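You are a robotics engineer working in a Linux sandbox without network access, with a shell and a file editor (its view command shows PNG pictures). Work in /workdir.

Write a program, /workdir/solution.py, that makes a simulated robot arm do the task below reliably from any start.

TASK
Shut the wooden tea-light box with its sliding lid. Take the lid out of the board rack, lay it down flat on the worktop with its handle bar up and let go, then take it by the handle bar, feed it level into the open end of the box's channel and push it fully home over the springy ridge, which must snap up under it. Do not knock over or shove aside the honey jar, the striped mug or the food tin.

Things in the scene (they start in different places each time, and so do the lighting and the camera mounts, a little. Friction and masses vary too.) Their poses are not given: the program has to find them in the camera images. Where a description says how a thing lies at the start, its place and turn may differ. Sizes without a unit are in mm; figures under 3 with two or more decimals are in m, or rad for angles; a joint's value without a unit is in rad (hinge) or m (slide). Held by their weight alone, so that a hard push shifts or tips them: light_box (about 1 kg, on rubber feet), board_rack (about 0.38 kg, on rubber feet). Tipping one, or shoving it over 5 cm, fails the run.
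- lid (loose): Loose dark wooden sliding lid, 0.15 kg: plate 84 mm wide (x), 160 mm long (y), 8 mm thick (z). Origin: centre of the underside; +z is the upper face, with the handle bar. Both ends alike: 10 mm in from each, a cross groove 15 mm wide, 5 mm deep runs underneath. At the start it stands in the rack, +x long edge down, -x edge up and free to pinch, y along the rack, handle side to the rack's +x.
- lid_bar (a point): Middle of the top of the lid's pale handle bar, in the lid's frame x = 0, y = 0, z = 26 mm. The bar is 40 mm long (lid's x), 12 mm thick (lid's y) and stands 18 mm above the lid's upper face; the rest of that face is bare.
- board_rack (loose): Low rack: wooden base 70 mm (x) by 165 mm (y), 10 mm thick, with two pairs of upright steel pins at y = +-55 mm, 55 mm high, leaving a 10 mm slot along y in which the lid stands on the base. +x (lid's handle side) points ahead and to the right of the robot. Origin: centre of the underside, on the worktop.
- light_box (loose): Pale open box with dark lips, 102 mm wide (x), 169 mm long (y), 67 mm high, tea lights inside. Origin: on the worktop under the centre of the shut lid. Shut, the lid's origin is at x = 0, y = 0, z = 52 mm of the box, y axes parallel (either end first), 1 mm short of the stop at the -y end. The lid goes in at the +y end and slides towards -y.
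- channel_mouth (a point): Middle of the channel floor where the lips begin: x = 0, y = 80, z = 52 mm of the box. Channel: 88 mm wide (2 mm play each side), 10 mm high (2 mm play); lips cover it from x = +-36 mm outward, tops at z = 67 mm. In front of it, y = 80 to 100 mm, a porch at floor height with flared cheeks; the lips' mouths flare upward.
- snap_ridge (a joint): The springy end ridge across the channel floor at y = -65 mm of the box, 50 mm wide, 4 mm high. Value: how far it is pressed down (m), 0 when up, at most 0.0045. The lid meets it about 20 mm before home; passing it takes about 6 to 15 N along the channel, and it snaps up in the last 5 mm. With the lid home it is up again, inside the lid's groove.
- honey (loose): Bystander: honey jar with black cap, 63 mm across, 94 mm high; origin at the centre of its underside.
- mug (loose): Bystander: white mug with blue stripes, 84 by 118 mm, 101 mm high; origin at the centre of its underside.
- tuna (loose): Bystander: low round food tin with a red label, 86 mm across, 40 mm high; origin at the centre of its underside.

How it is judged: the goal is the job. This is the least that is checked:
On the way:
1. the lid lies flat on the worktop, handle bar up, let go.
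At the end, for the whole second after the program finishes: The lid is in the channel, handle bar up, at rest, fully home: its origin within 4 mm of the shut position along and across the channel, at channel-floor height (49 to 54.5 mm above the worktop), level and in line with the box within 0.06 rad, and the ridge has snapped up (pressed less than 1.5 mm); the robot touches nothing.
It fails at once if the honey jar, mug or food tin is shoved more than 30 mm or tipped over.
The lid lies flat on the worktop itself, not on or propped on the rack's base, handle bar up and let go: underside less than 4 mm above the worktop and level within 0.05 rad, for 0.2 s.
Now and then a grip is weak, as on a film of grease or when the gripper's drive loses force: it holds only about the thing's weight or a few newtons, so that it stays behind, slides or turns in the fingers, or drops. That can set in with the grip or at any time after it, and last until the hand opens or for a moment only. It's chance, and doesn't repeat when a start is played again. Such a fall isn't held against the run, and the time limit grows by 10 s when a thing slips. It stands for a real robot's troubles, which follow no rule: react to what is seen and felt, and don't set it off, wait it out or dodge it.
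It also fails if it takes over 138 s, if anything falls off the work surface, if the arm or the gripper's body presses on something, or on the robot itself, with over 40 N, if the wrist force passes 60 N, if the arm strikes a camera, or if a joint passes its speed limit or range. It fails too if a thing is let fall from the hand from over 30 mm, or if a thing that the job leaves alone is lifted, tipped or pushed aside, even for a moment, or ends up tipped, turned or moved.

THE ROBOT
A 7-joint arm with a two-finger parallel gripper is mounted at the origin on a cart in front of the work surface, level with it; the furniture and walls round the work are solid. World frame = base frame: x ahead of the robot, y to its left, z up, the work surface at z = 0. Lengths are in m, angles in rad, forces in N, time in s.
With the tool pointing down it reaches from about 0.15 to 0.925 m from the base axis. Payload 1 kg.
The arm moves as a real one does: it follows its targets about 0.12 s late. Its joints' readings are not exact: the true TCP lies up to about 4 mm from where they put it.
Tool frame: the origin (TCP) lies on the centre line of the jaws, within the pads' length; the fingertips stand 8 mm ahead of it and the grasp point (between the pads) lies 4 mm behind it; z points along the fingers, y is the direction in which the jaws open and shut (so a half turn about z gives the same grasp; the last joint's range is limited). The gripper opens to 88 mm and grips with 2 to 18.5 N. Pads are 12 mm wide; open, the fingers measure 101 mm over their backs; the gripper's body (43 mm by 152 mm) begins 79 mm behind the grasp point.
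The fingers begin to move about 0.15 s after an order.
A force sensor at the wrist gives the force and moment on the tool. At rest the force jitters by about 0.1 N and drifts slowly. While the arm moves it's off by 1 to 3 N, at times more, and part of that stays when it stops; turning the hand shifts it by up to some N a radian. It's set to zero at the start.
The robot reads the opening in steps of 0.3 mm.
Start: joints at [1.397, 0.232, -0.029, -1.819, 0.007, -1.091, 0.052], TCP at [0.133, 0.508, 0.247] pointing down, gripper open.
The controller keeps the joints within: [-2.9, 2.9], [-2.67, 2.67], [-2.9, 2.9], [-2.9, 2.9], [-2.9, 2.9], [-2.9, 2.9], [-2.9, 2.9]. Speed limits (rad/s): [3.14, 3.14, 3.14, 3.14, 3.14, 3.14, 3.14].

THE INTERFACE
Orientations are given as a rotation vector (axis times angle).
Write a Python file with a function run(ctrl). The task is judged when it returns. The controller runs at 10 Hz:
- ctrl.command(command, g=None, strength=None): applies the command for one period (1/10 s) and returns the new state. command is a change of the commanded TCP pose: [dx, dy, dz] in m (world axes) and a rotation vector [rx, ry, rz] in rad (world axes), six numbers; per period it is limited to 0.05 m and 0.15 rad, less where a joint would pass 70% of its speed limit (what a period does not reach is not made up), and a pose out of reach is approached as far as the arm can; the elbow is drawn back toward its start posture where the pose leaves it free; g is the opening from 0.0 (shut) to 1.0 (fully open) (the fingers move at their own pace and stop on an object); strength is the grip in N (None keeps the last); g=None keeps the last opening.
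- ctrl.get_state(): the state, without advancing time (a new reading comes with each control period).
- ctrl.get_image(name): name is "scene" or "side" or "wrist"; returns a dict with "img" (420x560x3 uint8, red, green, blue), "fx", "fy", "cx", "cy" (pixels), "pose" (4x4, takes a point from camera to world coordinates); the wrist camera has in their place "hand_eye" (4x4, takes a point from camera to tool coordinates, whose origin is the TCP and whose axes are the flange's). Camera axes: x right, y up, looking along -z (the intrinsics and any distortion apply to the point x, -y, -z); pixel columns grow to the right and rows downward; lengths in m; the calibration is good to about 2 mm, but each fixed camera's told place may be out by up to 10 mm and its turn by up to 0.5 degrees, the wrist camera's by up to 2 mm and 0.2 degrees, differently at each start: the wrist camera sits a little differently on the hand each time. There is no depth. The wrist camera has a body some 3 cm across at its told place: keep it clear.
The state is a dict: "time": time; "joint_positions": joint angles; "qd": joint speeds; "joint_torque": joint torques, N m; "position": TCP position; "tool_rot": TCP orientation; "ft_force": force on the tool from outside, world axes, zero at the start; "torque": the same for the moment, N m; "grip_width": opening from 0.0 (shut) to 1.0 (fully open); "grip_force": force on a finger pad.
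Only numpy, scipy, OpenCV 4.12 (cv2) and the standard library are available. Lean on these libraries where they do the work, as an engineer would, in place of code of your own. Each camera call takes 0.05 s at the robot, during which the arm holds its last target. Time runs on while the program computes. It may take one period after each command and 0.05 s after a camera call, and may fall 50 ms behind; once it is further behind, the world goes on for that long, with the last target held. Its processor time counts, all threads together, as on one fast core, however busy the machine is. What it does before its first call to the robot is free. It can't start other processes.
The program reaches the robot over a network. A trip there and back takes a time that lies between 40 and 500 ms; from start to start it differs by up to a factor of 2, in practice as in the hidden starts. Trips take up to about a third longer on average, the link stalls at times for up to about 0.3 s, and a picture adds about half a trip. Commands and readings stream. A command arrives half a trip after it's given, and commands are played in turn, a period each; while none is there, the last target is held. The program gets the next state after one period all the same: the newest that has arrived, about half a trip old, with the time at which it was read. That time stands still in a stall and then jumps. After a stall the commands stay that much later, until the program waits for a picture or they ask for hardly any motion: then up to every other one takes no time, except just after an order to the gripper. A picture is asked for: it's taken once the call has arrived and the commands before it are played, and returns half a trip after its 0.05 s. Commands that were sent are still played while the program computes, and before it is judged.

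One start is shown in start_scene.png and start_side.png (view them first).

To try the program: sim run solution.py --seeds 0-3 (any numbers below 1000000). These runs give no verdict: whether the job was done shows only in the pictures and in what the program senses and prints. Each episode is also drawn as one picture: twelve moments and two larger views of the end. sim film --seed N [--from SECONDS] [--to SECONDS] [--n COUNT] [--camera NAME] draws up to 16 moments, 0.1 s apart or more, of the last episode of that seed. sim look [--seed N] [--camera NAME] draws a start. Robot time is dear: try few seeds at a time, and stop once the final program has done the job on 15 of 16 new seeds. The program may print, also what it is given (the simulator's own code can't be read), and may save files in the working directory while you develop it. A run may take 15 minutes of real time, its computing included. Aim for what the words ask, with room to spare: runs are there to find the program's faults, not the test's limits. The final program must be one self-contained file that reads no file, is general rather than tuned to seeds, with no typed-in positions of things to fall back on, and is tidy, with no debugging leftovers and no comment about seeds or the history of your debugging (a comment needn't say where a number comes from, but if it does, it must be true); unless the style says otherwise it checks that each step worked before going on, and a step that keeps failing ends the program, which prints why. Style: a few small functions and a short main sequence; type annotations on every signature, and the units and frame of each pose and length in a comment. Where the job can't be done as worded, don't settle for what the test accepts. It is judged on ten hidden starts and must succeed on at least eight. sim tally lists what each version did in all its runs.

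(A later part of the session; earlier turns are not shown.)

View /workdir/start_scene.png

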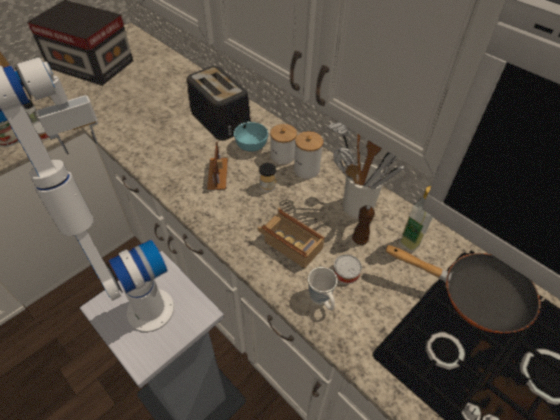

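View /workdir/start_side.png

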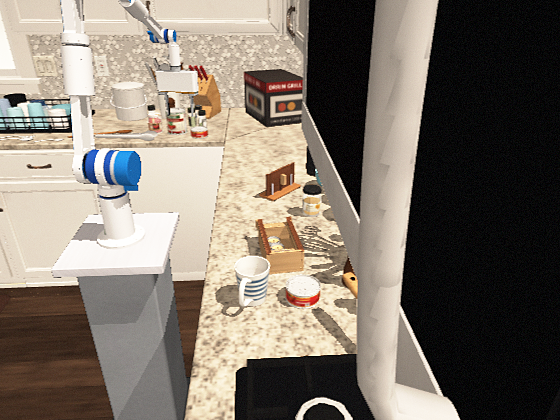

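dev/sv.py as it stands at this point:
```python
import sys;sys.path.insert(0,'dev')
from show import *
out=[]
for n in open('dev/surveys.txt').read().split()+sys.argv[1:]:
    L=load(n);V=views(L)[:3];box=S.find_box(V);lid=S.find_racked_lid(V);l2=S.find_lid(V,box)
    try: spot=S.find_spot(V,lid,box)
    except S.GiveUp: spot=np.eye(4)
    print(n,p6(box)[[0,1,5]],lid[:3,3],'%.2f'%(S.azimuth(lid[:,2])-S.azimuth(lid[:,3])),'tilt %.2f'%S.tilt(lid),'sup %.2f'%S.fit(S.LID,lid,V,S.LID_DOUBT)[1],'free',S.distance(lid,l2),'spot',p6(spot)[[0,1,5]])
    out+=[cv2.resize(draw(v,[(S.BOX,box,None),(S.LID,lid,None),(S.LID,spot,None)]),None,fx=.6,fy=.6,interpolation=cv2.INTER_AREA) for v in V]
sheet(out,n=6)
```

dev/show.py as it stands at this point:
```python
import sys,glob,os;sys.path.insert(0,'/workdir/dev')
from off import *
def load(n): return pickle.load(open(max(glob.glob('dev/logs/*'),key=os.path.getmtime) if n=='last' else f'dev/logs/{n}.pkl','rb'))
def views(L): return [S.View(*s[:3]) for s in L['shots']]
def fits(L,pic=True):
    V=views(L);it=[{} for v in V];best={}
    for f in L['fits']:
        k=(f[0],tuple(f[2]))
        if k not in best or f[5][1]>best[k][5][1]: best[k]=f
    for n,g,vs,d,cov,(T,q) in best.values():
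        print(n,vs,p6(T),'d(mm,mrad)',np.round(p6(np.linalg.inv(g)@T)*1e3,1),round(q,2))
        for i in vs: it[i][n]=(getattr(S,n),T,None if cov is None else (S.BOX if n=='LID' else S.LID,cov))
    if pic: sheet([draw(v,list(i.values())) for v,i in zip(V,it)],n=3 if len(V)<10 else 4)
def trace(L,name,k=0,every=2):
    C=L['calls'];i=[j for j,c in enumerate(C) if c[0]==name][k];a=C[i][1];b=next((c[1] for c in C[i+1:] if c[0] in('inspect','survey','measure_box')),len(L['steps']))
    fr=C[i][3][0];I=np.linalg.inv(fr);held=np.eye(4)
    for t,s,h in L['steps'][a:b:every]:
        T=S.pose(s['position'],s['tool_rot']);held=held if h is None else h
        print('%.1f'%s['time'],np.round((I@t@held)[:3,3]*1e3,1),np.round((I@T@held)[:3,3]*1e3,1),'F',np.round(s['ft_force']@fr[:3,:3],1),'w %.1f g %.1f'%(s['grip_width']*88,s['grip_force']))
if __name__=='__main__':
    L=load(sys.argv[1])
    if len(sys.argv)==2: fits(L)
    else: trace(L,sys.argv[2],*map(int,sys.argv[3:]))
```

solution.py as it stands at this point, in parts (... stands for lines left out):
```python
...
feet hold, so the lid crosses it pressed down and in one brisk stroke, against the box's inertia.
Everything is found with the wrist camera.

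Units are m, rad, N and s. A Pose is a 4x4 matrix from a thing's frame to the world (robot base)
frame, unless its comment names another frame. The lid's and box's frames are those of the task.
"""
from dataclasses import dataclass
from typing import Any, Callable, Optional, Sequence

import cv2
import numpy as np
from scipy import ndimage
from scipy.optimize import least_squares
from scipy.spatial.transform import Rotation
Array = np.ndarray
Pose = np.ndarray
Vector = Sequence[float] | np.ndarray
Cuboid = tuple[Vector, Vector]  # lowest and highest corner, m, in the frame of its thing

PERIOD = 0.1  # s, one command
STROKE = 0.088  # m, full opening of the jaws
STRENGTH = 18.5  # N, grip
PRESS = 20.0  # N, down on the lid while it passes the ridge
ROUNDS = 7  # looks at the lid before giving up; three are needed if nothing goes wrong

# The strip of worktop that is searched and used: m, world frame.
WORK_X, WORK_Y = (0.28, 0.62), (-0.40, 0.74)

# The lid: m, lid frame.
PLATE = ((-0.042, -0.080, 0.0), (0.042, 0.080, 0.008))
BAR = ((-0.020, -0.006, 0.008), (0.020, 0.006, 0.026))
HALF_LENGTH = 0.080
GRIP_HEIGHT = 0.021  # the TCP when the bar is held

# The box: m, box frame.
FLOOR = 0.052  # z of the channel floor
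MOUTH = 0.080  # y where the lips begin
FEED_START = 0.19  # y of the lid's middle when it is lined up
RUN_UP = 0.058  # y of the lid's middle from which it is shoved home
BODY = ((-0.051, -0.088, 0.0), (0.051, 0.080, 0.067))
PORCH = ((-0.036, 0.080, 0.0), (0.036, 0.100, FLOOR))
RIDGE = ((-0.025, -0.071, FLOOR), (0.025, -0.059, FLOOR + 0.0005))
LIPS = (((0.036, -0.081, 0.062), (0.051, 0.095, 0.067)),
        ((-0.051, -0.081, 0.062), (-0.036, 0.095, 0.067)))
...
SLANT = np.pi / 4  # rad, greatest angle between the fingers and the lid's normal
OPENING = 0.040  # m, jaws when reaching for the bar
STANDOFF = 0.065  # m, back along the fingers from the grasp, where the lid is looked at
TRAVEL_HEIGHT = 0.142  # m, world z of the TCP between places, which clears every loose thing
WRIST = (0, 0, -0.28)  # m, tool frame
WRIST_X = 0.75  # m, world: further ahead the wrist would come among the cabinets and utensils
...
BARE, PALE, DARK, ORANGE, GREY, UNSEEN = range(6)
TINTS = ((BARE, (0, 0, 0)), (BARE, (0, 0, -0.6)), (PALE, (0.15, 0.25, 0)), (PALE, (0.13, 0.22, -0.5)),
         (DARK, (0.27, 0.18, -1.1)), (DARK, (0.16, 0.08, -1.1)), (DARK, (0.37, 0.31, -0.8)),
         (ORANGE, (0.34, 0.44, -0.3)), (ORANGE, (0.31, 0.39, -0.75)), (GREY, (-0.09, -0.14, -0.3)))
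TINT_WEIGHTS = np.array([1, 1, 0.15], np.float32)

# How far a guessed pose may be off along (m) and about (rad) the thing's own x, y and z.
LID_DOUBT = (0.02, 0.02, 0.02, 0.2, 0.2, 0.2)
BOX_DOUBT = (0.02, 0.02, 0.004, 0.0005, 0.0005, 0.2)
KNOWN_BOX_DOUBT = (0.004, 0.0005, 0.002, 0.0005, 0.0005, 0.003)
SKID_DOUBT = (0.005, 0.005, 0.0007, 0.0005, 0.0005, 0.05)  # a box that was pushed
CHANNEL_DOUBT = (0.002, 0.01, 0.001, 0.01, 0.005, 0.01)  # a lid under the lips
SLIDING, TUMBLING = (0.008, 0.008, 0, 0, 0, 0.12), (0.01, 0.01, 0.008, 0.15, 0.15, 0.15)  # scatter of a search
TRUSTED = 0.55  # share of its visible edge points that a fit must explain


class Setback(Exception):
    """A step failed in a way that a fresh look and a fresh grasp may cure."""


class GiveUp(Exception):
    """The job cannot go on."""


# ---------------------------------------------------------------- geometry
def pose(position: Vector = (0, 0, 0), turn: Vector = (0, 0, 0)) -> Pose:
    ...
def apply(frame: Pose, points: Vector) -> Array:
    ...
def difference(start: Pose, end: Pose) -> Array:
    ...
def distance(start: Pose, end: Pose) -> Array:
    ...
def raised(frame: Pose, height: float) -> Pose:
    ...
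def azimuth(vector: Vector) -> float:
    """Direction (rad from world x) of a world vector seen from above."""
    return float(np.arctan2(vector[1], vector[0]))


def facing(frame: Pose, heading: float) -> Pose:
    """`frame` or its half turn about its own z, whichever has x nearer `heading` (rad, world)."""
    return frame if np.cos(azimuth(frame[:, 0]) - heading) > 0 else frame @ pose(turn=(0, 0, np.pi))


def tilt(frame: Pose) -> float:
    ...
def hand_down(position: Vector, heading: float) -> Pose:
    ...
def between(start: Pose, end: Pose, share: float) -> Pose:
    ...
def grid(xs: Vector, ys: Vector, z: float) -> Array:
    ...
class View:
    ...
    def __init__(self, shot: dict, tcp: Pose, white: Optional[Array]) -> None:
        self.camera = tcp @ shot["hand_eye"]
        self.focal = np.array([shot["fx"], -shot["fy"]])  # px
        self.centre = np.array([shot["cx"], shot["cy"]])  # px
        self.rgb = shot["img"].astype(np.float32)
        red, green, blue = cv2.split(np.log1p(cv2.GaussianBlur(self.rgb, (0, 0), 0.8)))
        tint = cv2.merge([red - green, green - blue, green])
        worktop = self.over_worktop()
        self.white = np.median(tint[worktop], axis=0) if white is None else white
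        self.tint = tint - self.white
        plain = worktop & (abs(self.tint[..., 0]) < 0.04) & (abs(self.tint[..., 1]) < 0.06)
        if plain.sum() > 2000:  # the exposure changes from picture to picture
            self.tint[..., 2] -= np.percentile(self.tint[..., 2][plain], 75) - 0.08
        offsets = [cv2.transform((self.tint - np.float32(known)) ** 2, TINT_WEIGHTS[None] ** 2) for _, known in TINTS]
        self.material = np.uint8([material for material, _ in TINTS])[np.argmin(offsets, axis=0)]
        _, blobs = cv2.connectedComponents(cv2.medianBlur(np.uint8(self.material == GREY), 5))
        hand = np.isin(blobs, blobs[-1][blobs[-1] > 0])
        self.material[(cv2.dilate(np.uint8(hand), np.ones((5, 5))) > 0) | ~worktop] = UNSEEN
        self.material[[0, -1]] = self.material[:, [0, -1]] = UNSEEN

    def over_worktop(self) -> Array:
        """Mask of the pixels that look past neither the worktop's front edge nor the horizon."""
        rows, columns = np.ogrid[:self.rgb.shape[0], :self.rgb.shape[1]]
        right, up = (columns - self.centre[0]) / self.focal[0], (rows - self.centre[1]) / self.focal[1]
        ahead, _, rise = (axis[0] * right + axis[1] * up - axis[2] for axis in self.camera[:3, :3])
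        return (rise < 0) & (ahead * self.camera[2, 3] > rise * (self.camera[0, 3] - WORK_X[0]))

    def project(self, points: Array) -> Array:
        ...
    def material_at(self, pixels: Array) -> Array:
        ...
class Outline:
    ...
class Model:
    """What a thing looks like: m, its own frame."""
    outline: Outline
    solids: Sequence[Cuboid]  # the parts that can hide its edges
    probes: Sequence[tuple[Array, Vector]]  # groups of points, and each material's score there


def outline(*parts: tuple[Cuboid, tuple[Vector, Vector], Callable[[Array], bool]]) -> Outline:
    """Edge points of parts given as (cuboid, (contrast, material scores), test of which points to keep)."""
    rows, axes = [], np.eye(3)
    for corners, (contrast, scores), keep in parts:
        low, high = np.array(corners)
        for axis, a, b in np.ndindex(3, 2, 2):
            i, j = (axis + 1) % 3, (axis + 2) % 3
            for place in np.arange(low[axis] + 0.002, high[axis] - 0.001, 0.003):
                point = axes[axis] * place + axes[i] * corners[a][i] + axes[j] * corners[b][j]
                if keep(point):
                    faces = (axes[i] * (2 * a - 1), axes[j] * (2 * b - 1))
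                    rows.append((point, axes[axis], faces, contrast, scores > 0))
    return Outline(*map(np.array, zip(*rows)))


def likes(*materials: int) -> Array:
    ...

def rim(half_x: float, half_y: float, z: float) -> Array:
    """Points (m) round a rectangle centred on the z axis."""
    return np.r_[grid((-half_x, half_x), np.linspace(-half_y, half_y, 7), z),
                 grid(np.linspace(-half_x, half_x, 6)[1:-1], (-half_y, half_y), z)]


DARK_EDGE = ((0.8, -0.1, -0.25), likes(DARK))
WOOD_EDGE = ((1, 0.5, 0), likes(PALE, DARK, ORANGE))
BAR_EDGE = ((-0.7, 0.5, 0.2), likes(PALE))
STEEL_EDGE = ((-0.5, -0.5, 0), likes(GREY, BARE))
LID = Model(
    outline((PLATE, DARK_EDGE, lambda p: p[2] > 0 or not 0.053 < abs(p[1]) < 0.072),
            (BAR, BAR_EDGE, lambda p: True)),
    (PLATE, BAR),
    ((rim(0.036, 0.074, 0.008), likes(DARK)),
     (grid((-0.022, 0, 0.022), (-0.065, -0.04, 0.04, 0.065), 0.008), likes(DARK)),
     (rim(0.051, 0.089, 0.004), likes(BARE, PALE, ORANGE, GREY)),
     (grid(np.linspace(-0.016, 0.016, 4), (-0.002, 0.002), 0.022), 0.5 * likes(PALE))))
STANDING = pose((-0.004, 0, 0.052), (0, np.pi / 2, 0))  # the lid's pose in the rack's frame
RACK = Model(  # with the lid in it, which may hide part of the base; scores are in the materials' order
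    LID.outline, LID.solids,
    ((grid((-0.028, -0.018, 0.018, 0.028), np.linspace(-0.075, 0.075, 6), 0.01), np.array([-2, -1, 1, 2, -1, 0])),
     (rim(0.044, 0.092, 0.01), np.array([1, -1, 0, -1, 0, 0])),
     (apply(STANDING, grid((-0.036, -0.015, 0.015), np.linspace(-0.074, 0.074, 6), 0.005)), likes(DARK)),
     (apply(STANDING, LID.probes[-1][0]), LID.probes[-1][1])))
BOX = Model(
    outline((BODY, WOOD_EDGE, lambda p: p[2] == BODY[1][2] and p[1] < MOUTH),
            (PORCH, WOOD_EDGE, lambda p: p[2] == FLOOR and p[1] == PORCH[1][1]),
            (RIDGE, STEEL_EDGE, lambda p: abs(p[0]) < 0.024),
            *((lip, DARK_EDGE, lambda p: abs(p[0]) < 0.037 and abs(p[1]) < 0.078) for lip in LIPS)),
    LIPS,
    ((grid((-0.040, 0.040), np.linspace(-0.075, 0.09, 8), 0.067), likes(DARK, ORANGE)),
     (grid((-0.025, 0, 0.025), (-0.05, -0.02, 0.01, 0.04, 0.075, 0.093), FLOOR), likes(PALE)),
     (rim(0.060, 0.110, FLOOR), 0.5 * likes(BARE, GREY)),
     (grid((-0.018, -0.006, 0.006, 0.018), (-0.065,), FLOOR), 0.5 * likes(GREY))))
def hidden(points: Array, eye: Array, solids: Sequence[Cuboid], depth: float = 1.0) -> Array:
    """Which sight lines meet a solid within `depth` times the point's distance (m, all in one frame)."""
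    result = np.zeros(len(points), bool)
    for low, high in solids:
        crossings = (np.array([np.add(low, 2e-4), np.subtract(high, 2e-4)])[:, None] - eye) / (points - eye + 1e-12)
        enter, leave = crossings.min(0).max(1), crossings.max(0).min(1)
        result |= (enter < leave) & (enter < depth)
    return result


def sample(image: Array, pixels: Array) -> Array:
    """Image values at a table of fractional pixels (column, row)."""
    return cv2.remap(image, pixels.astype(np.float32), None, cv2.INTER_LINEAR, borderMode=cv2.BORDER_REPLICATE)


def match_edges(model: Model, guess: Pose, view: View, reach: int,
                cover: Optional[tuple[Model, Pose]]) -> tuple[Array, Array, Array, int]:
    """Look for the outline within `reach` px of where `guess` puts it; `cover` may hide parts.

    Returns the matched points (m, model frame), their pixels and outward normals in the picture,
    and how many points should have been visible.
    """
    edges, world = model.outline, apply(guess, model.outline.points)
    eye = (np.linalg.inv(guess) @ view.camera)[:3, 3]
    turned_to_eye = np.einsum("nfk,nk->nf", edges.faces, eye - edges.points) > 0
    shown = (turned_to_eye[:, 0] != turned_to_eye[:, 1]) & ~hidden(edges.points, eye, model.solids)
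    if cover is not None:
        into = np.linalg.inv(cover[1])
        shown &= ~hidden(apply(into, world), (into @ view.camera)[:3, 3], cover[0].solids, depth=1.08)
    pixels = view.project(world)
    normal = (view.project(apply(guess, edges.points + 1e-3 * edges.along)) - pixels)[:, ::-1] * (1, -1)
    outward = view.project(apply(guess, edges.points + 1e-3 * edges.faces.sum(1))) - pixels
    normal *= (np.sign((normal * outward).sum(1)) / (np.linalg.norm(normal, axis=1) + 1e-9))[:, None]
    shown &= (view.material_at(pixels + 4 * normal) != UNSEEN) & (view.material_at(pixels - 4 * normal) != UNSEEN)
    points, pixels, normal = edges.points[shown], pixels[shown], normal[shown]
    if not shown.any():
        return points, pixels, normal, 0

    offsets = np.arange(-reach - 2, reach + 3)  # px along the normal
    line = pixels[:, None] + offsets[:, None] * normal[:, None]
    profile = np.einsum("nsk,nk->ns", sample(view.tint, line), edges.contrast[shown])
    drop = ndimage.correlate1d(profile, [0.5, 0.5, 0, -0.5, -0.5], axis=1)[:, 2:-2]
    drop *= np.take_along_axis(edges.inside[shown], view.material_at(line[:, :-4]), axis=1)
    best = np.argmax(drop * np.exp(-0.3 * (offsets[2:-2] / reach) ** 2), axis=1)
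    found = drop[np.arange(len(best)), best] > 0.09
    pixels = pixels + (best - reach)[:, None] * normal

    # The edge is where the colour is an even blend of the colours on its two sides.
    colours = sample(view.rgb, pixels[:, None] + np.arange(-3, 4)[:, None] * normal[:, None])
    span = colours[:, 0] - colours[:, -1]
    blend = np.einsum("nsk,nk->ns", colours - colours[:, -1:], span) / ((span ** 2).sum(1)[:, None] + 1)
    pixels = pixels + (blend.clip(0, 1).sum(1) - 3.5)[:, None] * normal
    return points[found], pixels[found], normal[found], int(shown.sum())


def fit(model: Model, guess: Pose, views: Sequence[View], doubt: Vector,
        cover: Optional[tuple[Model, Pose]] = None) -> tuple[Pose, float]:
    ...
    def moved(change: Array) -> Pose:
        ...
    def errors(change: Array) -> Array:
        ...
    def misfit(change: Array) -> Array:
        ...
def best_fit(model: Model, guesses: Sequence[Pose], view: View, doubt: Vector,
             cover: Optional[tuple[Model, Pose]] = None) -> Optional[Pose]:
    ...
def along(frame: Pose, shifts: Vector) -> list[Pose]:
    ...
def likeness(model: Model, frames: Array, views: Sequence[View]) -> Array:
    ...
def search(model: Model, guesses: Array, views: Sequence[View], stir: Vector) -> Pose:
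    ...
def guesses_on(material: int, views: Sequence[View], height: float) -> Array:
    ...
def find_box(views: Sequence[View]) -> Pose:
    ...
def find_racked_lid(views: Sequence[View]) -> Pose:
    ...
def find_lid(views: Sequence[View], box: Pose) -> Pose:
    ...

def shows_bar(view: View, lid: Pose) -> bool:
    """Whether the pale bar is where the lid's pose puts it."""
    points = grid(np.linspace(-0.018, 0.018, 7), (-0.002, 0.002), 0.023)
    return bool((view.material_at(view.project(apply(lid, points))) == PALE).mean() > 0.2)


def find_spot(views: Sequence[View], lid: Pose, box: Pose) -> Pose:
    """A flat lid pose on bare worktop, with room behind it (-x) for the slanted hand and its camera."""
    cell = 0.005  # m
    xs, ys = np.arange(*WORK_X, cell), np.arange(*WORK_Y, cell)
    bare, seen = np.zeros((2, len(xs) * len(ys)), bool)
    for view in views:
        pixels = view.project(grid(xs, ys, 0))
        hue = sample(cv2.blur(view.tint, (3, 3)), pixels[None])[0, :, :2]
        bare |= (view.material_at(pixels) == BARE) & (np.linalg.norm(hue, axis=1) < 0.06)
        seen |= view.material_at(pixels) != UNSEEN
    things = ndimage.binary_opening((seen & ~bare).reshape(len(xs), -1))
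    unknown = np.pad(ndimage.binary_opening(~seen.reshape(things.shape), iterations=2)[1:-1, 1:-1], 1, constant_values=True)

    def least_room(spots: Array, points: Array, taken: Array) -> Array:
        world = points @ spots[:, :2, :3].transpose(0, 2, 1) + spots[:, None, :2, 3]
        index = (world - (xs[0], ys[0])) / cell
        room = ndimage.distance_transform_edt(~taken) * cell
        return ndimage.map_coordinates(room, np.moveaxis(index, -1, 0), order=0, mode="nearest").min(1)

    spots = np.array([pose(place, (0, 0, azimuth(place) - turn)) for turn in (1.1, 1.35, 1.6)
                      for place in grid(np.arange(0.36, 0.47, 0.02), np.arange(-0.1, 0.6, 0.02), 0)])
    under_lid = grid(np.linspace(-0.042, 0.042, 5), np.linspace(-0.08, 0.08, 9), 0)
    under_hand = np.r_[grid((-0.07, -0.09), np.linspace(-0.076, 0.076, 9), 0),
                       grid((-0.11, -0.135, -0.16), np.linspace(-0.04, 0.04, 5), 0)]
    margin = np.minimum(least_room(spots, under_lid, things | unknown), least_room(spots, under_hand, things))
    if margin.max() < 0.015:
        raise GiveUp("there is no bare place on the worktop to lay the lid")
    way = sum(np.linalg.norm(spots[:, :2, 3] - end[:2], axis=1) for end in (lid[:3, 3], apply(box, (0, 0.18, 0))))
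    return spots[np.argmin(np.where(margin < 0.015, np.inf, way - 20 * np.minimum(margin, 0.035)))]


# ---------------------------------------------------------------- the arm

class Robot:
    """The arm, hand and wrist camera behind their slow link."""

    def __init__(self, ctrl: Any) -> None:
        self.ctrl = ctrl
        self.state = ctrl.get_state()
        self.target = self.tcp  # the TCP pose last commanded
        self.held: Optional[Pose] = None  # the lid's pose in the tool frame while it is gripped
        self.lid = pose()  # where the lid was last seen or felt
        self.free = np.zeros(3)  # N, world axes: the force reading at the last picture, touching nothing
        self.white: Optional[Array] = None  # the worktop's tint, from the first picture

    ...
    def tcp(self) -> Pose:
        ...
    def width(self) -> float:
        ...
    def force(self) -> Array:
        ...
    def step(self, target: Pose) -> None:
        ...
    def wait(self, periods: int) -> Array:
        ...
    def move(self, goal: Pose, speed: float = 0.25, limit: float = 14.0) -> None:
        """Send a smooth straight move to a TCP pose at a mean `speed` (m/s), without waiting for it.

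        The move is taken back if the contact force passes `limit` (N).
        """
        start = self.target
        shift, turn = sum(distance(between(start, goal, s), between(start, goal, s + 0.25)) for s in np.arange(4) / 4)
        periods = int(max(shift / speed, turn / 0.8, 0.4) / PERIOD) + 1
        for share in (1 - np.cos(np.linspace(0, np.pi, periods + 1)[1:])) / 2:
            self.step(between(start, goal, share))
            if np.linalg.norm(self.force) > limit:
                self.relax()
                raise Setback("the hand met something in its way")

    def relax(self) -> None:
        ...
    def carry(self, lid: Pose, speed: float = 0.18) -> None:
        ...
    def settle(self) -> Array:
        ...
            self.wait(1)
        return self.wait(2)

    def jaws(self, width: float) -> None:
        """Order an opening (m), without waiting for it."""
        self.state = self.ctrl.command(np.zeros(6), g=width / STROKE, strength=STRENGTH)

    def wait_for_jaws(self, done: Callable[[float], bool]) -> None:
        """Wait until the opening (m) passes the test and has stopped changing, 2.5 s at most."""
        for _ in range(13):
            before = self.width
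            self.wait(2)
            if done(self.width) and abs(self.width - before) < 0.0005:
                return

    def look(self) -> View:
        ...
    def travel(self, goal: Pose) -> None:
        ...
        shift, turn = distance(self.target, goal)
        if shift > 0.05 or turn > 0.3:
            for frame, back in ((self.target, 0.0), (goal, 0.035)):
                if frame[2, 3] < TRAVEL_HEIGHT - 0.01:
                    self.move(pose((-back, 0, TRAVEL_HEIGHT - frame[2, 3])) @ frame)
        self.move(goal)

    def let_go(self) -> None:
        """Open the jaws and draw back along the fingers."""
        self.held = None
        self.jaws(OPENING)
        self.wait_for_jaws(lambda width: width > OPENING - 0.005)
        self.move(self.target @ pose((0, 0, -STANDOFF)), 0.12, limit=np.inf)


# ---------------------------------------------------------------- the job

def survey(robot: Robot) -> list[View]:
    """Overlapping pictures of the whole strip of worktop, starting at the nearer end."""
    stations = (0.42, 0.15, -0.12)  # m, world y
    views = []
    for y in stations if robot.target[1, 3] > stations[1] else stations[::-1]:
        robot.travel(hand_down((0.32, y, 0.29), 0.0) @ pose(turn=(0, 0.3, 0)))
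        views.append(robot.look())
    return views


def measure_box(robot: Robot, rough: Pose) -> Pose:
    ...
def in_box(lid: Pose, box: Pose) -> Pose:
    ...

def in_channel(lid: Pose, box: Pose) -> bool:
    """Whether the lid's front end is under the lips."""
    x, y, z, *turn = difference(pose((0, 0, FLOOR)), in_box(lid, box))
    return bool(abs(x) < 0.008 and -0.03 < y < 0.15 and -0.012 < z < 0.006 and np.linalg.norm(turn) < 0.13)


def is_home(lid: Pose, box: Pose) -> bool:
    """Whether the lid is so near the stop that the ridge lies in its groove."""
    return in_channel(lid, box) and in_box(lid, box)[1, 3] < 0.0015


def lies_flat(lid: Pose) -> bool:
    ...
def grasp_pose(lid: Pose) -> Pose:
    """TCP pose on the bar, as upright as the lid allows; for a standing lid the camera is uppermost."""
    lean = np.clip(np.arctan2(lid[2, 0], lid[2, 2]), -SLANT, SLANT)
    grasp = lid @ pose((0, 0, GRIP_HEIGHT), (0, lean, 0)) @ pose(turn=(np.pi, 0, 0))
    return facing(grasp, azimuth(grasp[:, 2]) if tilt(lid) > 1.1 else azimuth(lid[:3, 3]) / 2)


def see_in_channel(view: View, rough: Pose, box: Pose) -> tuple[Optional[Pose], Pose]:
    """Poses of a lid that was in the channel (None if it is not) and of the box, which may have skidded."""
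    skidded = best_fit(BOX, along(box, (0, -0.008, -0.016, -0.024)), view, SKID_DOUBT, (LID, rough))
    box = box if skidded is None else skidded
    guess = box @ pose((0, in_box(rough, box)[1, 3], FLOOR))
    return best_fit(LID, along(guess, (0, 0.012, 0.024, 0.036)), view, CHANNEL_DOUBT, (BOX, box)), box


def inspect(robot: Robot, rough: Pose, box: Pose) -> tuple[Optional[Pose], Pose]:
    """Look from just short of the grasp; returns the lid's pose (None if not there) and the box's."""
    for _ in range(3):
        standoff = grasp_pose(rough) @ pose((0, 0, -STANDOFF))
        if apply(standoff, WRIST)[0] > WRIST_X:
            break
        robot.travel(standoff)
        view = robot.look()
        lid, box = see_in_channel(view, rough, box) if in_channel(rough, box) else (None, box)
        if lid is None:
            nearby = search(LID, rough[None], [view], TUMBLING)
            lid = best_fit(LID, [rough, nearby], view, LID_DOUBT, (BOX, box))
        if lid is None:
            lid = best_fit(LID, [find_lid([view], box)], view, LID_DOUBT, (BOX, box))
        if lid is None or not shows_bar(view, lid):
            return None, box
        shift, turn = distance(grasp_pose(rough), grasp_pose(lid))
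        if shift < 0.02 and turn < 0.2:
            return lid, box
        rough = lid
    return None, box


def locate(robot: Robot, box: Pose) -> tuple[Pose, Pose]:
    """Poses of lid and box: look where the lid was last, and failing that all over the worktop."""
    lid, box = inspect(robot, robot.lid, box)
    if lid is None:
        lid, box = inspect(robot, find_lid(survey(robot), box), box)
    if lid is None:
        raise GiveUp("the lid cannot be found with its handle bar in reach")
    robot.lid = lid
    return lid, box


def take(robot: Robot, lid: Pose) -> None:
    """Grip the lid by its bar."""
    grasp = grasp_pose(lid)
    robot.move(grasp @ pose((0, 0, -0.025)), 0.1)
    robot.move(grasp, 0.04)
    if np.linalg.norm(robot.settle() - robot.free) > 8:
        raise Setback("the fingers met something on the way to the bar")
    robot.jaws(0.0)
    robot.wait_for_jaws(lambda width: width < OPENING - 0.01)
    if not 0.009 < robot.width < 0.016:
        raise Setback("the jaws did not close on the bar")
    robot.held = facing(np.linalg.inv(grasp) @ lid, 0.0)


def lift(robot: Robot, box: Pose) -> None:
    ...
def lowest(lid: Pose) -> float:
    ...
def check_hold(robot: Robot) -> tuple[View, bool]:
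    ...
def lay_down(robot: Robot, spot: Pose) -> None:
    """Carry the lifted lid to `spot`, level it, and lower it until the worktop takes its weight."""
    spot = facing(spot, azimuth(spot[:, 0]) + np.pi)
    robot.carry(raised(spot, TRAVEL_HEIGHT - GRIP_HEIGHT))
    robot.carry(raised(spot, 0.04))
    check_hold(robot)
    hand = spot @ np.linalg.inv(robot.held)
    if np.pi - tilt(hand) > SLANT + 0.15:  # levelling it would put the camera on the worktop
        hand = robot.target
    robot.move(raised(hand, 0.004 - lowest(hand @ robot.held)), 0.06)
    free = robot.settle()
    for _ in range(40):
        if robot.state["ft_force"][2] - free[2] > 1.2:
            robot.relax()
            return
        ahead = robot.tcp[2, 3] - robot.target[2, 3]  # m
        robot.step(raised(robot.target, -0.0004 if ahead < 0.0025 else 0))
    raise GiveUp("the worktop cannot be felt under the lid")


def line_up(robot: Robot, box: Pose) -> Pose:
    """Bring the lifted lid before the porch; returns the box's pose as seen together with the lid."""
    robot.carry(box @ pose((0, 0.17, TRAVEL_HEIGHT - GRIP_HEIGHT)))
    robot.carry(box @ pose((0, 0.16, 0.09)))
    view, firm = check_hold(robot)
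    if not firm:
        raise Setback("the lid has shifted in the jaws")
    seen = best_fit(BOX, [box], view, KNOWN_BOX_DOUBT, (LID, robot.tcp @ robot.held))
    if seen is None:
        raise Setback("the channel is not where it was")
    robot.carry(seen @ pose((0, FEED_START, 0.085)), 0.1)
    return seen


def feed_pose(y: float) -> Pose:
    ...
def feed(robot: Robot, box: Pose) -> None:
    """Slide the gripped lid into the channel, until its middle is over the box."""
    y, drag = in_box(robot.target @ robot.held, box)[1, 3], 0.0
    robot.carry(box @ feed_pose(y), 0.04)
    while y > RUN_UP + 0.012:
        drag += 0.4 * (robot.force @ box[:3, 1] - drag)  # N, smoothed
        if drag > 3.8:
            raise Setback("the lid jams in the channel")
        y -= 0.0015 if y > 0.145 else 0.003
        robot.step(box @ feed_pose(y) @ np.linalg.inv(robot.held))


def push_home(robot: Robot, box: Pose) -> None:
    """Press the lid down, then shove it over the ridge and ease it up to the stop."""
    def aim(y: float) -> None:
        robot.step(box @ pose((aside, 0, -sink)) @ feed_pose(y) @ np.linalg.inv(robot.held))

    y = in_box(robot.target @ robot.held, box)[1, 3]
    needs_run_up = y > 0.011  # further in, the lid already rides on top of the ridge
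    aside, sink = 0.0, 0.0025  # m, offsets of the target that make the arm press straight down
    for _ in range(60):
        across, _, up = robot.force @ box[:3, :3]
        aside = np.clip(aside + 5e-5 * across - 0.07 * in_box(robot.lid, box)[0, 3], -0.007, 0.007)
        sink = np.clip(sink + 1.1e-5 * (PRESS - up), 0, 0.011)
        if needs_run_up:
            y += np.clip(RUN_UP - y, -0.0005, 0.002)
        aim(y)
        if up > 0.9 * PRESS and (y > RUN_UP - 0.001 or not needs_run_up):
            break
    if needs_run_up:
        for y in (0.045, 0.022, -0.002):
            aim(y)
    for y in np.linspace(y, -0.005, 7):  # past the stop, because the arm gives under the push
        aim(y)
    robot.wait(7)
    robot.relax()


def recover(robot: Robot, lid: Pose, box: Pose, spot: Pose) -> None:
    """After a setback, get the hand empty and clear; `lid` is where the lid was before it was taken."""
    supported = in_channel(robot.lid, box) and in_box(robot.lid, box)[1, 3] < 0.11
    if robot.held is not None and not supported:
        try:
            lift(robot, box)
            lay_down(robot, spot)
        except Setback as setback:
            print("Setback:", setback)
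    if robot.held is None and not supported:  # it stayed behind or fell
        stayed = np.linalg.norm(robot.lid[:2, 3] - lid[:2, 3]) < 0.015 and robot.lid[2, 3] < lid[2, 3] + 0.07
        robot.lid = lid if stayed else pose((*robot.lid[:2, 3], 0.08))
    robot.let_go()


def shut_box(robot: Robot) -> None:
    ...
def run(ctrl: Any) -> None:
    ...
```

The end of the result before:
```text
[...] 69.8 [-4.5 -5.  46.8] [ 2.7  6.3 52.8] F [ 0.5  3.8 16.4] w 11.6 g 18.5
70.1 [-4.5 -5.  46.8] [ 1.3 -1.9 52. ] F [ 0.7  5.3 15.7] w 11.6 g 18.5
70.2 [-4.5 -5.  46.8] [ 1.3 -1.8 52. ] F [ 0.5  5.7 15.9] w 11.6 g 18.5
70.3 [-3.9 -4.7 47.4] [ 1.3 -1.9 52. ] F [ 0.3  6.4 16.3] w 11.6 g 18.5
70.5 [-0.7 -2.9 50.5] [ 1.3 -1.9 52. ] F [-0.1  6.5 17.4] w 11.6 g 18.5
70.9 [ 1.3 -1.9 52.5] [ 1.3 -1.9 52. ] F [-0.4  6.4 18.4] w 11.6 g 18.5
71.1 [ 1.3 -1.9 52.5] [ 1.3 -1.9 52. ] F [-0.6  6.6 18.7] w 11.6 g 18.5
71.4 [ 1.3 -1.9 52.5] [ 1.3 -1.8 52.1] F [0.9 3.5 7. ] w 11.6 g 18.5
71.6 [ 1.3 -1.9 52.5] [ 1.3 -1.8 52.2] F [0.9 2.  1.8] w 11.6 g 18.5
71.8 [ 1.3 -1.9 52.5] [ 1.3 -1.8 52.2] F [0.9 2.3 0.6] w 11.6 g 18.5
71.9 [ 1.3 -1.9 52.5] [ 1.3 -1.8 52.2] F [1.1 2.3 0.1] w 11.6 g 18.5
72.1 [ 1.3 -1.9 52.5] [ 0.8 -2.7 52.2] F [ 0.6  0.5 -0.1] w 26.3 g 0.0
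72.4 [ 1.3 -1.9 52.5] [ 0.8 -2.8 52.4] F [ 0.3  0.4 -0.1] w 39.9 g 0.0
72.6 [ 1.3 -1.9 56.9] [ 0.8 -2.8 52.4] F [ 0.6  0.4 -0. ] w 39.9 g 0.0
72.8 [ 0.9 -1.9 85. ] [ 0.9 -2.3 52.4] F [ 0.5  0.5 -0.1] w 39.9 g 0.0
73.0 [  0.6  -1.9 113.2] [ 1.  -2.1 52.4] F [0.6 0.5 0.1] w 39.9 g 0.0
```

```bash
cd /workdir; python3 - <<'E'
s=open('solution.py').read()
def rep(a,b):
    global s
    assert s.count(a)==1,a
    s=s.replace(a,b)
def span(a,b,new):
    global s
    i=s.index(a);j=s.index(b,i) if b else len(s)
    s=s[:i]+new+s[j:]
rep("Any, Callable, Optional","Any, Optional")
rep('''# The strip of worktop that is searched and used: m, world frame.
WORK_X, WORK_Y = (0.28, 0.62), (-0.40, 0.74)
''','''# The strip of worktop that is searched and used, from just behind its front edge: m, world frame.
WORK_X, WORK_Y = (0.28, 0.62), (-0.40, 0.74)
CELL = 0.005  # m, side of a cell in the map of that strip
''')
rep("GRIP_HEIGHT = 0.021  # the TCP when","GRIP_HEIGHT = 0.021  # z of the TCP when")
rep("PRESS = 20.0  # N, down on the lid while it passes the ridge","PRESS, HARDER_PRESS = 20.0, 27.0  # N, down on the lid while it passes the ridge: at first, and on a new try")
rep('''KNOWN_BOX_DOUBT = (0.004, 0.0005, 0.002, 0.0005, 0.0005, 0.003)
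''','''KNOWN_BOX_DOUBT = (0.004, 0.0005, 0.002, 0.0005, 0.0005, 0.003)  # a box that was measured before
''')
rep('''SLIDING, TUMBLING = (0.008, 0.008, 0, 0, 0, 0.12), (0.01, 0.01, 0.008, 0.15, 0.15, 0.15)  # scatter of a search
TRUSTED = 0.55  # share of its visible edge points that a fit must explain
''','''TRUSTED = 0.55  # share of its visible edge points that a fit must explain

# The first scatter of a search along (m) and about (rad) the world's x, y and z.
SLIDING = (0.008, 0.008, 0, 0, 0, 0.12)
TUMBLING = (0.01, 0.01, 0.008, 0.15, 0.15, 0.15)
''')
rep("`heading` (rad, world).\"\"\"\n    return frame if","`heading` (rad, parent frame).\"\"\"\n    return frame if")
rep('"""Direction (rad from world x) of a world vector seen from above."""','"""Direction (rad from x) of a vector seen from above."""')
span("        offsets = [cv2.transform","    def over_worktop",'''        self.material = self.classify(worktop)

    def classify(self, worktop: Array) -> Array:
        """Each pixel's material; UNSEEN for the hand, the picture's border and all outside `worktop`."""
        misses = [cv2.transform((self.tint - np.float32(tint)) ** 2, TINT_WEIGHTS[None] ** 2) for _, tint in TINTS]
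        material = np.uint8([name for name, _ in TINTS])[np.argmin(misses, axis=0)]
        _, blobs = cv2.connectedComponents(cv2.medianBlur(np.uint8(material == GREY), 5))
        hand = np.isin(blobs, blobs[-1][blobs[-1] > 0])
        material[(cv2.dilate(np.uint8(hand), np.ones((5, 5))) > 0) | ~worktop] = UNSEEN
        material[[0, -1]] = material[:, [0, -1]] = UNSEEN
        return material

''')
rep("""tuple[Vector, Vector], Callable[[Array], bool]]) -> Outline:
    \"\"\"Edge points of parts given as (cuboid, (contrast, material scores), test of which points to keep).\"\"\"""","""tuple[Vector, Array], Cuboid]) -> Outline:
    \"\"\"Edge points of parts given as (cuboid, (contrast, material scores), region whose points are kept).\"\"\"""")
rep("if keep(point):","if np.all((keep[0] <= point) & (point <= keep[1])):")
rep('''    outline((PLATE, DARK_EDGE, lambda p: p[2] > 0 or not 0.053 < abs(p[1]) < 0.072),
            (BAR, BAR_EDGE, lambda p: True)),''','''    outline((PLATE, DARK_EDGE, PLATE), (BAR, BAR_EDGE, BAR)),''')
span("    outline((BODY,","    LIPS,\n",'''    outline((BODY, WOOD_EDGE, ((-1, -1, 0.066), (1, 0.079, 1))),
            (PORCH, WOOD_EDGE, ((-1, 0.099, 0.051), (1, 1, 1))),
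            (RIDGE, STEEL_EDGE, ((-0.024, -1, 0), (0.024, 1, 1))),
            *((lip, DARK_EDGE, ((-0.037, -0.078, 0), (0.037, 0.078, 1))) for lip in LIPS)),
''')
rep("DARK_EDGE = (","# Kinds of edge as (contrast, material scores), and the models: m, each thing's own frame.\nDARK_EDGE = (")
rep('''    """Which sight lines''','''    """Which sight lines''')
rep('''        crossings = (np.array([np.add(low, 2e-4), np.subtract(high, 2e-4)])[:, None] - eye) / (points - eye + 1e-12)
''','''        core = np.array([np.add(low, 2e-4), np.subtract(high, 2e-4)])  # so that no solid hides its own edges
        crossings = (core[:, None] - eye) / (points - eye + 1e-12)
''')
span('def match_edges','    offsets = np.arange(-reach','''def expected_edges(model: Model, guess: Pose, view: View,
                   cover: Optional[tuple[Model, Pose]]) -> tuple[Array, Array, Array]:
    """Indices, pixels and outward normals of the outline points that should show; `cover` may hide some."""
    edges, world = model.outline, apply(guess, model.outline.points)
    eye = (np.linalg.inv(guess) @ view.camera)[:3, 3]
    turned_to_eye = np.einsum("nfk,nk->nf", edges.faces, eye - edges.points) > 0
    shown = (turned_to_eye[:, 0] != turned_to_eye[:, 1]) & ~hidden(edges.points, eye, model.solids)
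    if cover is not None:  # a cover just behind an edge spoils it too
        into = np.linalg.inv(cover[1])
        shown &= ~hidden(apply(into, world), (into @ view.camera)[:3, 3], cover[0].solids, depth=1.08)
    pixels = view.project(world)
    normal = (view.project(apply(guess, edges.points + 1e-3 * edges.along)) - pixels)[:, ::-1] * (1, -1)
    outward = view.project(apply(guess, edges.points + 1e-3 * edges.faces.sum(1))) - pixels
    normal *= (np.sign((normal * outward).sum(1)) / (np.linalg.norm(normal, axis=1) + 1e-9))[:, None]
    for side in (-4, 4):
        shown &= view.material_at(pixels + side * normal) != UNSEEN
    return np.flatnonzero(shown), pixels[shown], normal[shown]


def match_edges(model: Model, guess: Pose, view: View, reach: int,
                cover: Optional[tuple[Model, Pose]]) -> tuple[Array, Array, Array, int]:
    """Look for the outline within `reach` px of where `guess` puts it.

    Returns the matched points (m, model frame), their pixels and outward normals in the picture,
    and how many points should have been visible.
    """
    edges = model.outline
    shown, pixels, normal = expected_edges(model, guess, view, cover)
    if len(shown) == 0:
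        return edges.points[shown], pixels, normal, 0
''')
rep("return points[found], pixels[found], normal[found], int(shown.sum())","return edges.points[shown[found]], pixels[found], normal[found], len(shown)")
span('def find_spot','# ---------------------------------------------------------------- the arm','''def map_worktop(views: Sequence[View]) -> tuple[Array, Array]:
    """Masks over the strip's cells: where things stand, and what was not seen or lies on its border."""
    xs, ys = np.arange(*WORK_X, CELL), np.arange(*WORK_Y, CELL)
    bare, seen = np.zeros((2, len(xs), len(ys)), bool)
    for view in views:
        pixels = view.project(grid(xs, ys, 0)).reshape(len(xs), len(ys), 2)
        hue = sample(cv2.blur(view.tint, (3, 3)), pixels)[..., :2]
        bare |= (view.material_at(pixels) == BARE) & (np.linalg.norm(hue, axis=2) < 0.06)
        seen |= view.material_at(pixels) != UNSEEN
    unknown = ndimage.binary_opening(~seen, iterations=2)
    unknown[[0, -1]] = unknown[:, [0, -1]] = True
    return ndimage.binary_opening(seen & ~bare), unknown


def clearance(spots: Array, points: Array, taken: Array) -> Array:
    """For each of a stack of poses, the least distance (m) from `points` (m, its frame) to a taken cell."""
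    world = points @ spots[:, :2, :3].transpose(0, 2, 1) + spots[:, None, :2, 3]
    cells = np.moveaxis(world - (WORK_X[0], WORK_Y[0]), -1, 0) / CELL
    room = ndimage.distance_transform_edt(~taken) * CELL
    return ndimage.map_coordinates(room, cells, order=0, mode="nearest").min(1)


def find_spot(views: Sequence[View], lid: Pose, box: Pose) -> Pose:
    """A flat lid pose on bare worktop, with room on its +x side for the slanted hand and its camera."""
    things, unknown = map_worktop(views)
    places = grid(np.arange(0.36, 0.47, 0.02), np.arange(-0.1, 0.6, 0.02), 0)  # m, world: in easy reach
    spots = np.array([pose(place, (0, 0, azimuth(place) + turn)) for turn in (1.55, 1.8, 2.05) for place in places])
    under_lid = grid(np.linspace(-0.042, 0.042, 5), np.linspace(-0.08, 0.08, 9), 0)  # m, lid frame
    under_hand = np.r_[grid((0.07, 0.09), np.linspace(-0.076, 0.076, 9), 0),
                       grid((0.11, 0.135, 0.16), np.linspace(-0.04, 0.04, 5), 0)]  # m, lid frame
    margin = np.minimum(clearance(spots, under_lid, things | unknown), clearance(spots, under_hand, things))
    if margin.max() < 0.015:
        raise GiveUp("there is no bare place on the worktop to lay the lid")
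    way = sum(np.linalg.norm(spots[:, :3, 3] - end, axis=1) for end in (lid[:3, 3], apply(box, (0, FEED_START, 0))))
    return spots[np.argmin(np.where(margin < 0.015, np.inf, way - 20 * np.minimum(margin, 0.035)))]


''')
rep("    spot = facing(spot, azimuth(spot[:, 0]) + np.pi)\n","")
rep('''        shift, turn = sum(distance(between(start, goal, s), between(start, goal, s + 0.25)) for s in np.arange(4) / 4)
''','''        way = [between(start, goal, share) for share in np.linspace(0, 1, 5)]
        shift, turn = sum(map(distance, way, way[1:]))
''')
span('    def wait_for_jaws','    def look','''    def wait_for_jaws(self, least: float, most: float) -> None:
        """Wait until the jaws stand still at an opening between the bounds (m), 2.6 s at most."""
        for _ in range(13):
            before = self.width
            self.wait(2)
            if least < self.width < most and abs(self.width - before) < 0.0005:
                return

''')
span('    def let_go','# ---------------------------------------------------------------- the job','''    def let_go(self) -> None:
        """Open the jaws and, unless the hand is already high, draw back along the fingers."""
        self.held = None
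        self.jaws(OPENING)
        self.wait_for_jaws(OPENING - 0.005, STROKE)
        if self.target[2, 3] < 0.11:
            self.move(self.target @ pose((0, 0, -STANDOFF)), 0.12, limit=np.inf)


''')
rep("robot.wait_for_jaws(lambda width: width < OPENING - 0.01)","robot.wait_for_jaws(-np.inf, OPENING - 0.01)")
rep("hand_down((0.32, y, 0.29)","hand_down((0.34, y, 0.29)")
rep('''def is_home(''','''def well_in(lid: Pose, box: Pose) -> bool:
    """Whether the lid is so far in the channel that it stays there when let go."""
    return in_channel(lid, box) and in_box(lid, box)[1, 3] < 0.11


def is_home(''')
span('def see_in_channel','def take','''def see_in_channel(view: View, rough: Pose, box: Pose) -> tuple[Optional[Pose], Pose]:
    """Poses of a lid that was in the channel (None if it is not) and of the box, which may have skidded."""
    skidded = best_fit(BOX, along(box, (0, -0.008, -0.016, -0.024)), view, SKID_DOUBT, (LID, rough))
    box = box if skidded is None else skidded
    guess = box @ pose((0, in_box(rough, box)[1, 3], FLOOR))
    return best_fit(LID, along(guess, np.arange(5) * 0.012), view, CHANNEL_DOUBT, (BOX, box)), box


def see_loose(view: View, rough: Pose, box: Pose) -> Optional[Pose]:
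    """The pose of a lid near `rough` or else anywhere in the picture, or None if its bar does not show."""
    lid = best_fit(LID, [rough, search(LID, rough[None], [view], TUMBLING)], view, LID_DOUBT, (BOX, box))
    if lid is None or not shows_bar(view, lid):
        lid = best_fit(LID, [find_lid([view], box)], view, LID_DOUBT, (BOX, box))
    return lid if lid is not None and shows_bar(view, lid) else None


def inspect(robot: Robot, rough: Pose, box: Pose) -> tuple[Optional[Pose], Pose]:
    """Look from just short of the grasp; returns the lid's pose (None if not there) and the box's."""
    for _ in range(3):
        standoff = grasp_pose(rough) @ pose((0, 0, -STANDOFF))
        if apply(standoff, WRIST)[0] > WRIST_X:
            break
        robot.travel(standoff)
        view = robot.look()
        lid, box = see_in_channel(view, rough, box) if in_channel(rough, box) else (None, box)
        if lid is None and not well_in(rough, box):
            lid = see_loose(view, rough, box)
        if lid is None:
            break
        shift, turn = distance(grasp_pose(rough), grasp_pose(lid))
        if shift < 0.02 and turn < 0.2:
            return lid, box
        rough = lid
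    return None, box


def locate(robot: Robot, box: Pose) -> tuple[Pose, Pose]:
    """Poses of lid and box: look where the lid was last, and failing that all over the worktop."""
    lid, box = inspect(robot, robot.lid, box)
    if lid is None and not well_in(robot.lid, box):
        lid, box = inspect(robot, find_lid(survey(robot), box), box)
    if lid is None:
        raise GiveUp("the lid cannot be made out with its handle bar in reach")
    robot.lid = lid
    return lid, box


''')
rep('''    """Grip the lid by its bar."""''','''    """Grip the lid by its bar, and name its ends so that its +x is on the camera's side."""''')
span('    free = robot.settle()\n    for _ in range(40)','def line_up','''    robot.free = robot.settle()
    for _ in range(40):
        if robot.force[2] > 1.8:
            break
        ahead = robot.tcp[2, 3] - robot.target[2, 3]  # m
        robot.step(raised(robot.target, -0.0004 if ahead < 0.0025 else 0))
    robot.relax()


''')
rep("the force reading at the last picture, touching nothing","the last force reading at rest, touching nothing")
rep("if drag > 3.8:","if drag > 3.3:")
rep('''def push_home(robot: Robot, box: Pose) -> None:
    """Press the lid down, then''','''def push_home(robot: Robot, box: Pose, press: float) -> None:
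    """Press the lid down with `press` (N), then''')
rep("(PRESS - up)","(press - up)");rep("0.9 * PRESS","0.9 * press")
rep('''    y = in_box(robot.target @ robot.held, box)[1, 3]
    needs_run_up''','''    y = in_box(robot.target @ robot.held, box)[1, 3]  # m, box frame
    needs_run_up''')
rep("# m, offsets of the target that make","# m, box frame: offsets of the target that make")
rep("        for y in (0.045, 0.022, -0.002):","        for y in (0.045, 0.022, -0.002):  # one command spans the whole ridge, so a stall cannot split it")
span('def recover','def run(','''def advance(robot: Robot, lid: Pose, box: Pose, spot: Pose) -> Pose:
    """Take the lid, do the step that its place calls for, and let go; returns the box's latest pose."""
    take(robot, lid)
    if in_channel(lid, box):
        feed(robot, box)
        push_home(robot, box, HARDER_PRESS)
    elif lies_flat(lid):
        lift(robot, box)
        box = line_up(robot, box)
        feed(robot, box)
        push_home(robot, box, PRESS)
    else:
        lift(robot, box)
        lay_down(robot, spot)
    robot.let_go()
    return box


def recover(robot: Robot, lid: Pose, box: Pose, spot: Pose) -> None:
    """After a setback, get the hand empty and clear; `lid` is where the lid was before it was taken."""
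    if robot.held is not None and not well_in(robot.lid, box):
        try:
            lift(robot, box)
            lay_down(robot, spot)
        except Setback as setback:
            print("Setback:", setback)
    if robot.held is None and not well_in(robot.lid, box):  # it stayed behind, or fell and is sought from above
        stayed = np.linalg.norm(robot.lid[:2, 3] - lid[:2, 3]) < 0.015 and robot.lid[2, 3] < lid[2, 3] + 0.07
        robot.lid = lid if stayed else pose((*robot.lid[:2, 3], 0.08))
    robot.let_go()


def shut_box(robot: Robot) -> None:
    """The main sequence: find the things, then look at the lid and move it on until it is home."""
    robot.jaws(OPENING)
    views = survey(robot)
    box = measure_box(robot, find_box(views))
    lid = robot.lid = find_racked_lid(views)
    spot = find_spot(views, lid, box)
    for _ in range(ROUNDS):
        try:
            lid, box = locate(robot, box)
            if is_home(lid, box):
                return
            box = advance(robot, lid, box, spot)
        except Setback as setback:
            print("Setback:", setback)
            recover(robot, lid, box, spot)
    raise GiveUp("the lid is still not home after every attempt")


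''')
open('solution.py','w').write(s)
E
python3 -m pyflakes solution.py; awk 'length>120{print FILENAME": "FNR}' solution.py; grep -n lambda solution.py
python3 dev/sv.py 07969366 26829048 47843239 | cut -c1-200 | tail -5
cat > dev/refit.py <<'E'
import sys;sys.path.insert(0,'dev')
from show import *
for n in sys.argv[1:]:
    L=load(n);V=views(L);best={}
    for f in L['fits']:
        k=(f[0],tuple(f[2]))
        if k not in best or f[5][1]>best[k][5][1]: best[k]=f
    o=[]
    for m,g,vs,d,cov,(T,q) in best.values():
        if len(vs)==1:
            T2,q2=S.fit(getattr(S,m),g,[V[i] for i in vs],d,None if cov is None else (S.BOX if m=='LID' else S.LID,cov));o.append('%s%d %.2f/%.2f(%.1f)'%(m[0],vs[0],q,q2,S.distance(T,T2)[0]*1e3))
    C=L['calls'];dr=[]
    for i,c in enumerate(C[:-1]):
        if c[0]=='feed':
            F=np.array([s[1]['ft_force']@c[3][0][:3,1] for s in L['steps'][c[1]-8:C[i+1][1]]]);dr.append(round(float(np.convolve(F-F[:3].mean(),np.ones(3)/3).max()),1))
    print(n,*o,'drag',dr)
E
python3 dev/refit.py 07969366 26829048 47843239 76523381 73333834
```

```text
376:    best, support = max(fits, key=lambda result: result[1])
82718396 [ 0.5419 -0.0611  0.0011] [0.3826 0.438  0.0515] -1.65 tilt 1.54 sup 0.64 free [0.0006 0.0214] spot [0.46  0.18  1.923]
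99175348 [ 0.4223 -0.2209  0.0367] [0.3897 0.2249 0.0499] -1.81 tilt 1.57 sup 0.67 free [0.0001 0.005 ] spot [ 0.42   -0.02    1.5024]
07969366 [ 0.541  -0.0608  0.0135] [0.3869 0.439  0.0513] -1.65 tilt 1.56 sup 0.77 free [0.0006 0.0242] spot [0.46  0.18  1.923]
26829048 [ 0.5219 -0.1815 -0.1536] [0.5081 0.3896 0.0471] -1.33 tilt 1.57 sup 0.69 free [0.0008 0.0118] spot [0.46  0.18  2.423]
47843239 [ 0.481  -0.0171 -0.1191] [0.387  0.265  0.0471] -1.25 tilt 1.57 sup 0.62 free [0.0004 0.0005] spot [0.44   0.46   2.8576]
07969366 B3 0.83/0.83(0.0) L4 0.86/0.83(0.0) L5 0.89/0.84(0.0) L6 0.89/0.89(0.1) L7 0.88/0.87(0.0) B7 0.99/0.99(0.0) B8 0.97/0.97(0.0) L8 0.75/0.75(0.0) drag [0.4]
26829048 B3 0.83/0.83(0.0) L4 0.89/0.85(0.0) L5 0.91/0.85(0.0) L6 0.91/0.92(0.1) L7 0.91/0.91(0.0) B7 0.67/0.67(0.0) B8 0.71/0.71(0.0) L8 0.91/0.91(0.0) drag [0.3]
47843239 B3 0.83/0.83(0.0) L4 0.87/0.84(0.0) L5 0.95/0.88(0.0) L6 0.96/0.96(0.0) L7 0.90/0.86(0.1) B7 1.00/1.00(0.0) B8 0.98/0.98(0.0) L8 0.59/0.59(0.0) drag [1.3]
76523381 B3 0.89/0.89(0.0) L4 0.90/0.85(0.0) L5 0.96/0.90(0.0) L6 0.91/0.92(0.1) L7 0.82/0.78(0.0) B7 1.00/1.00(0.0) B8 0.96/0.96(0.0) L8 0.73/0.73(0.0) drag [0.4]
73333834 B3 0.81/0.81(0.0) L4 0.88/0.84(0.0) L5 0.92/0.85(0.0) L6 0.88/0.86(0.0) L7 0.91/0.88(0.0) B7 0.93/0.93(0.0) B8 0.98/0.98(0.0) L8 0.75/0.75(0.0) drag [0.6]
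```

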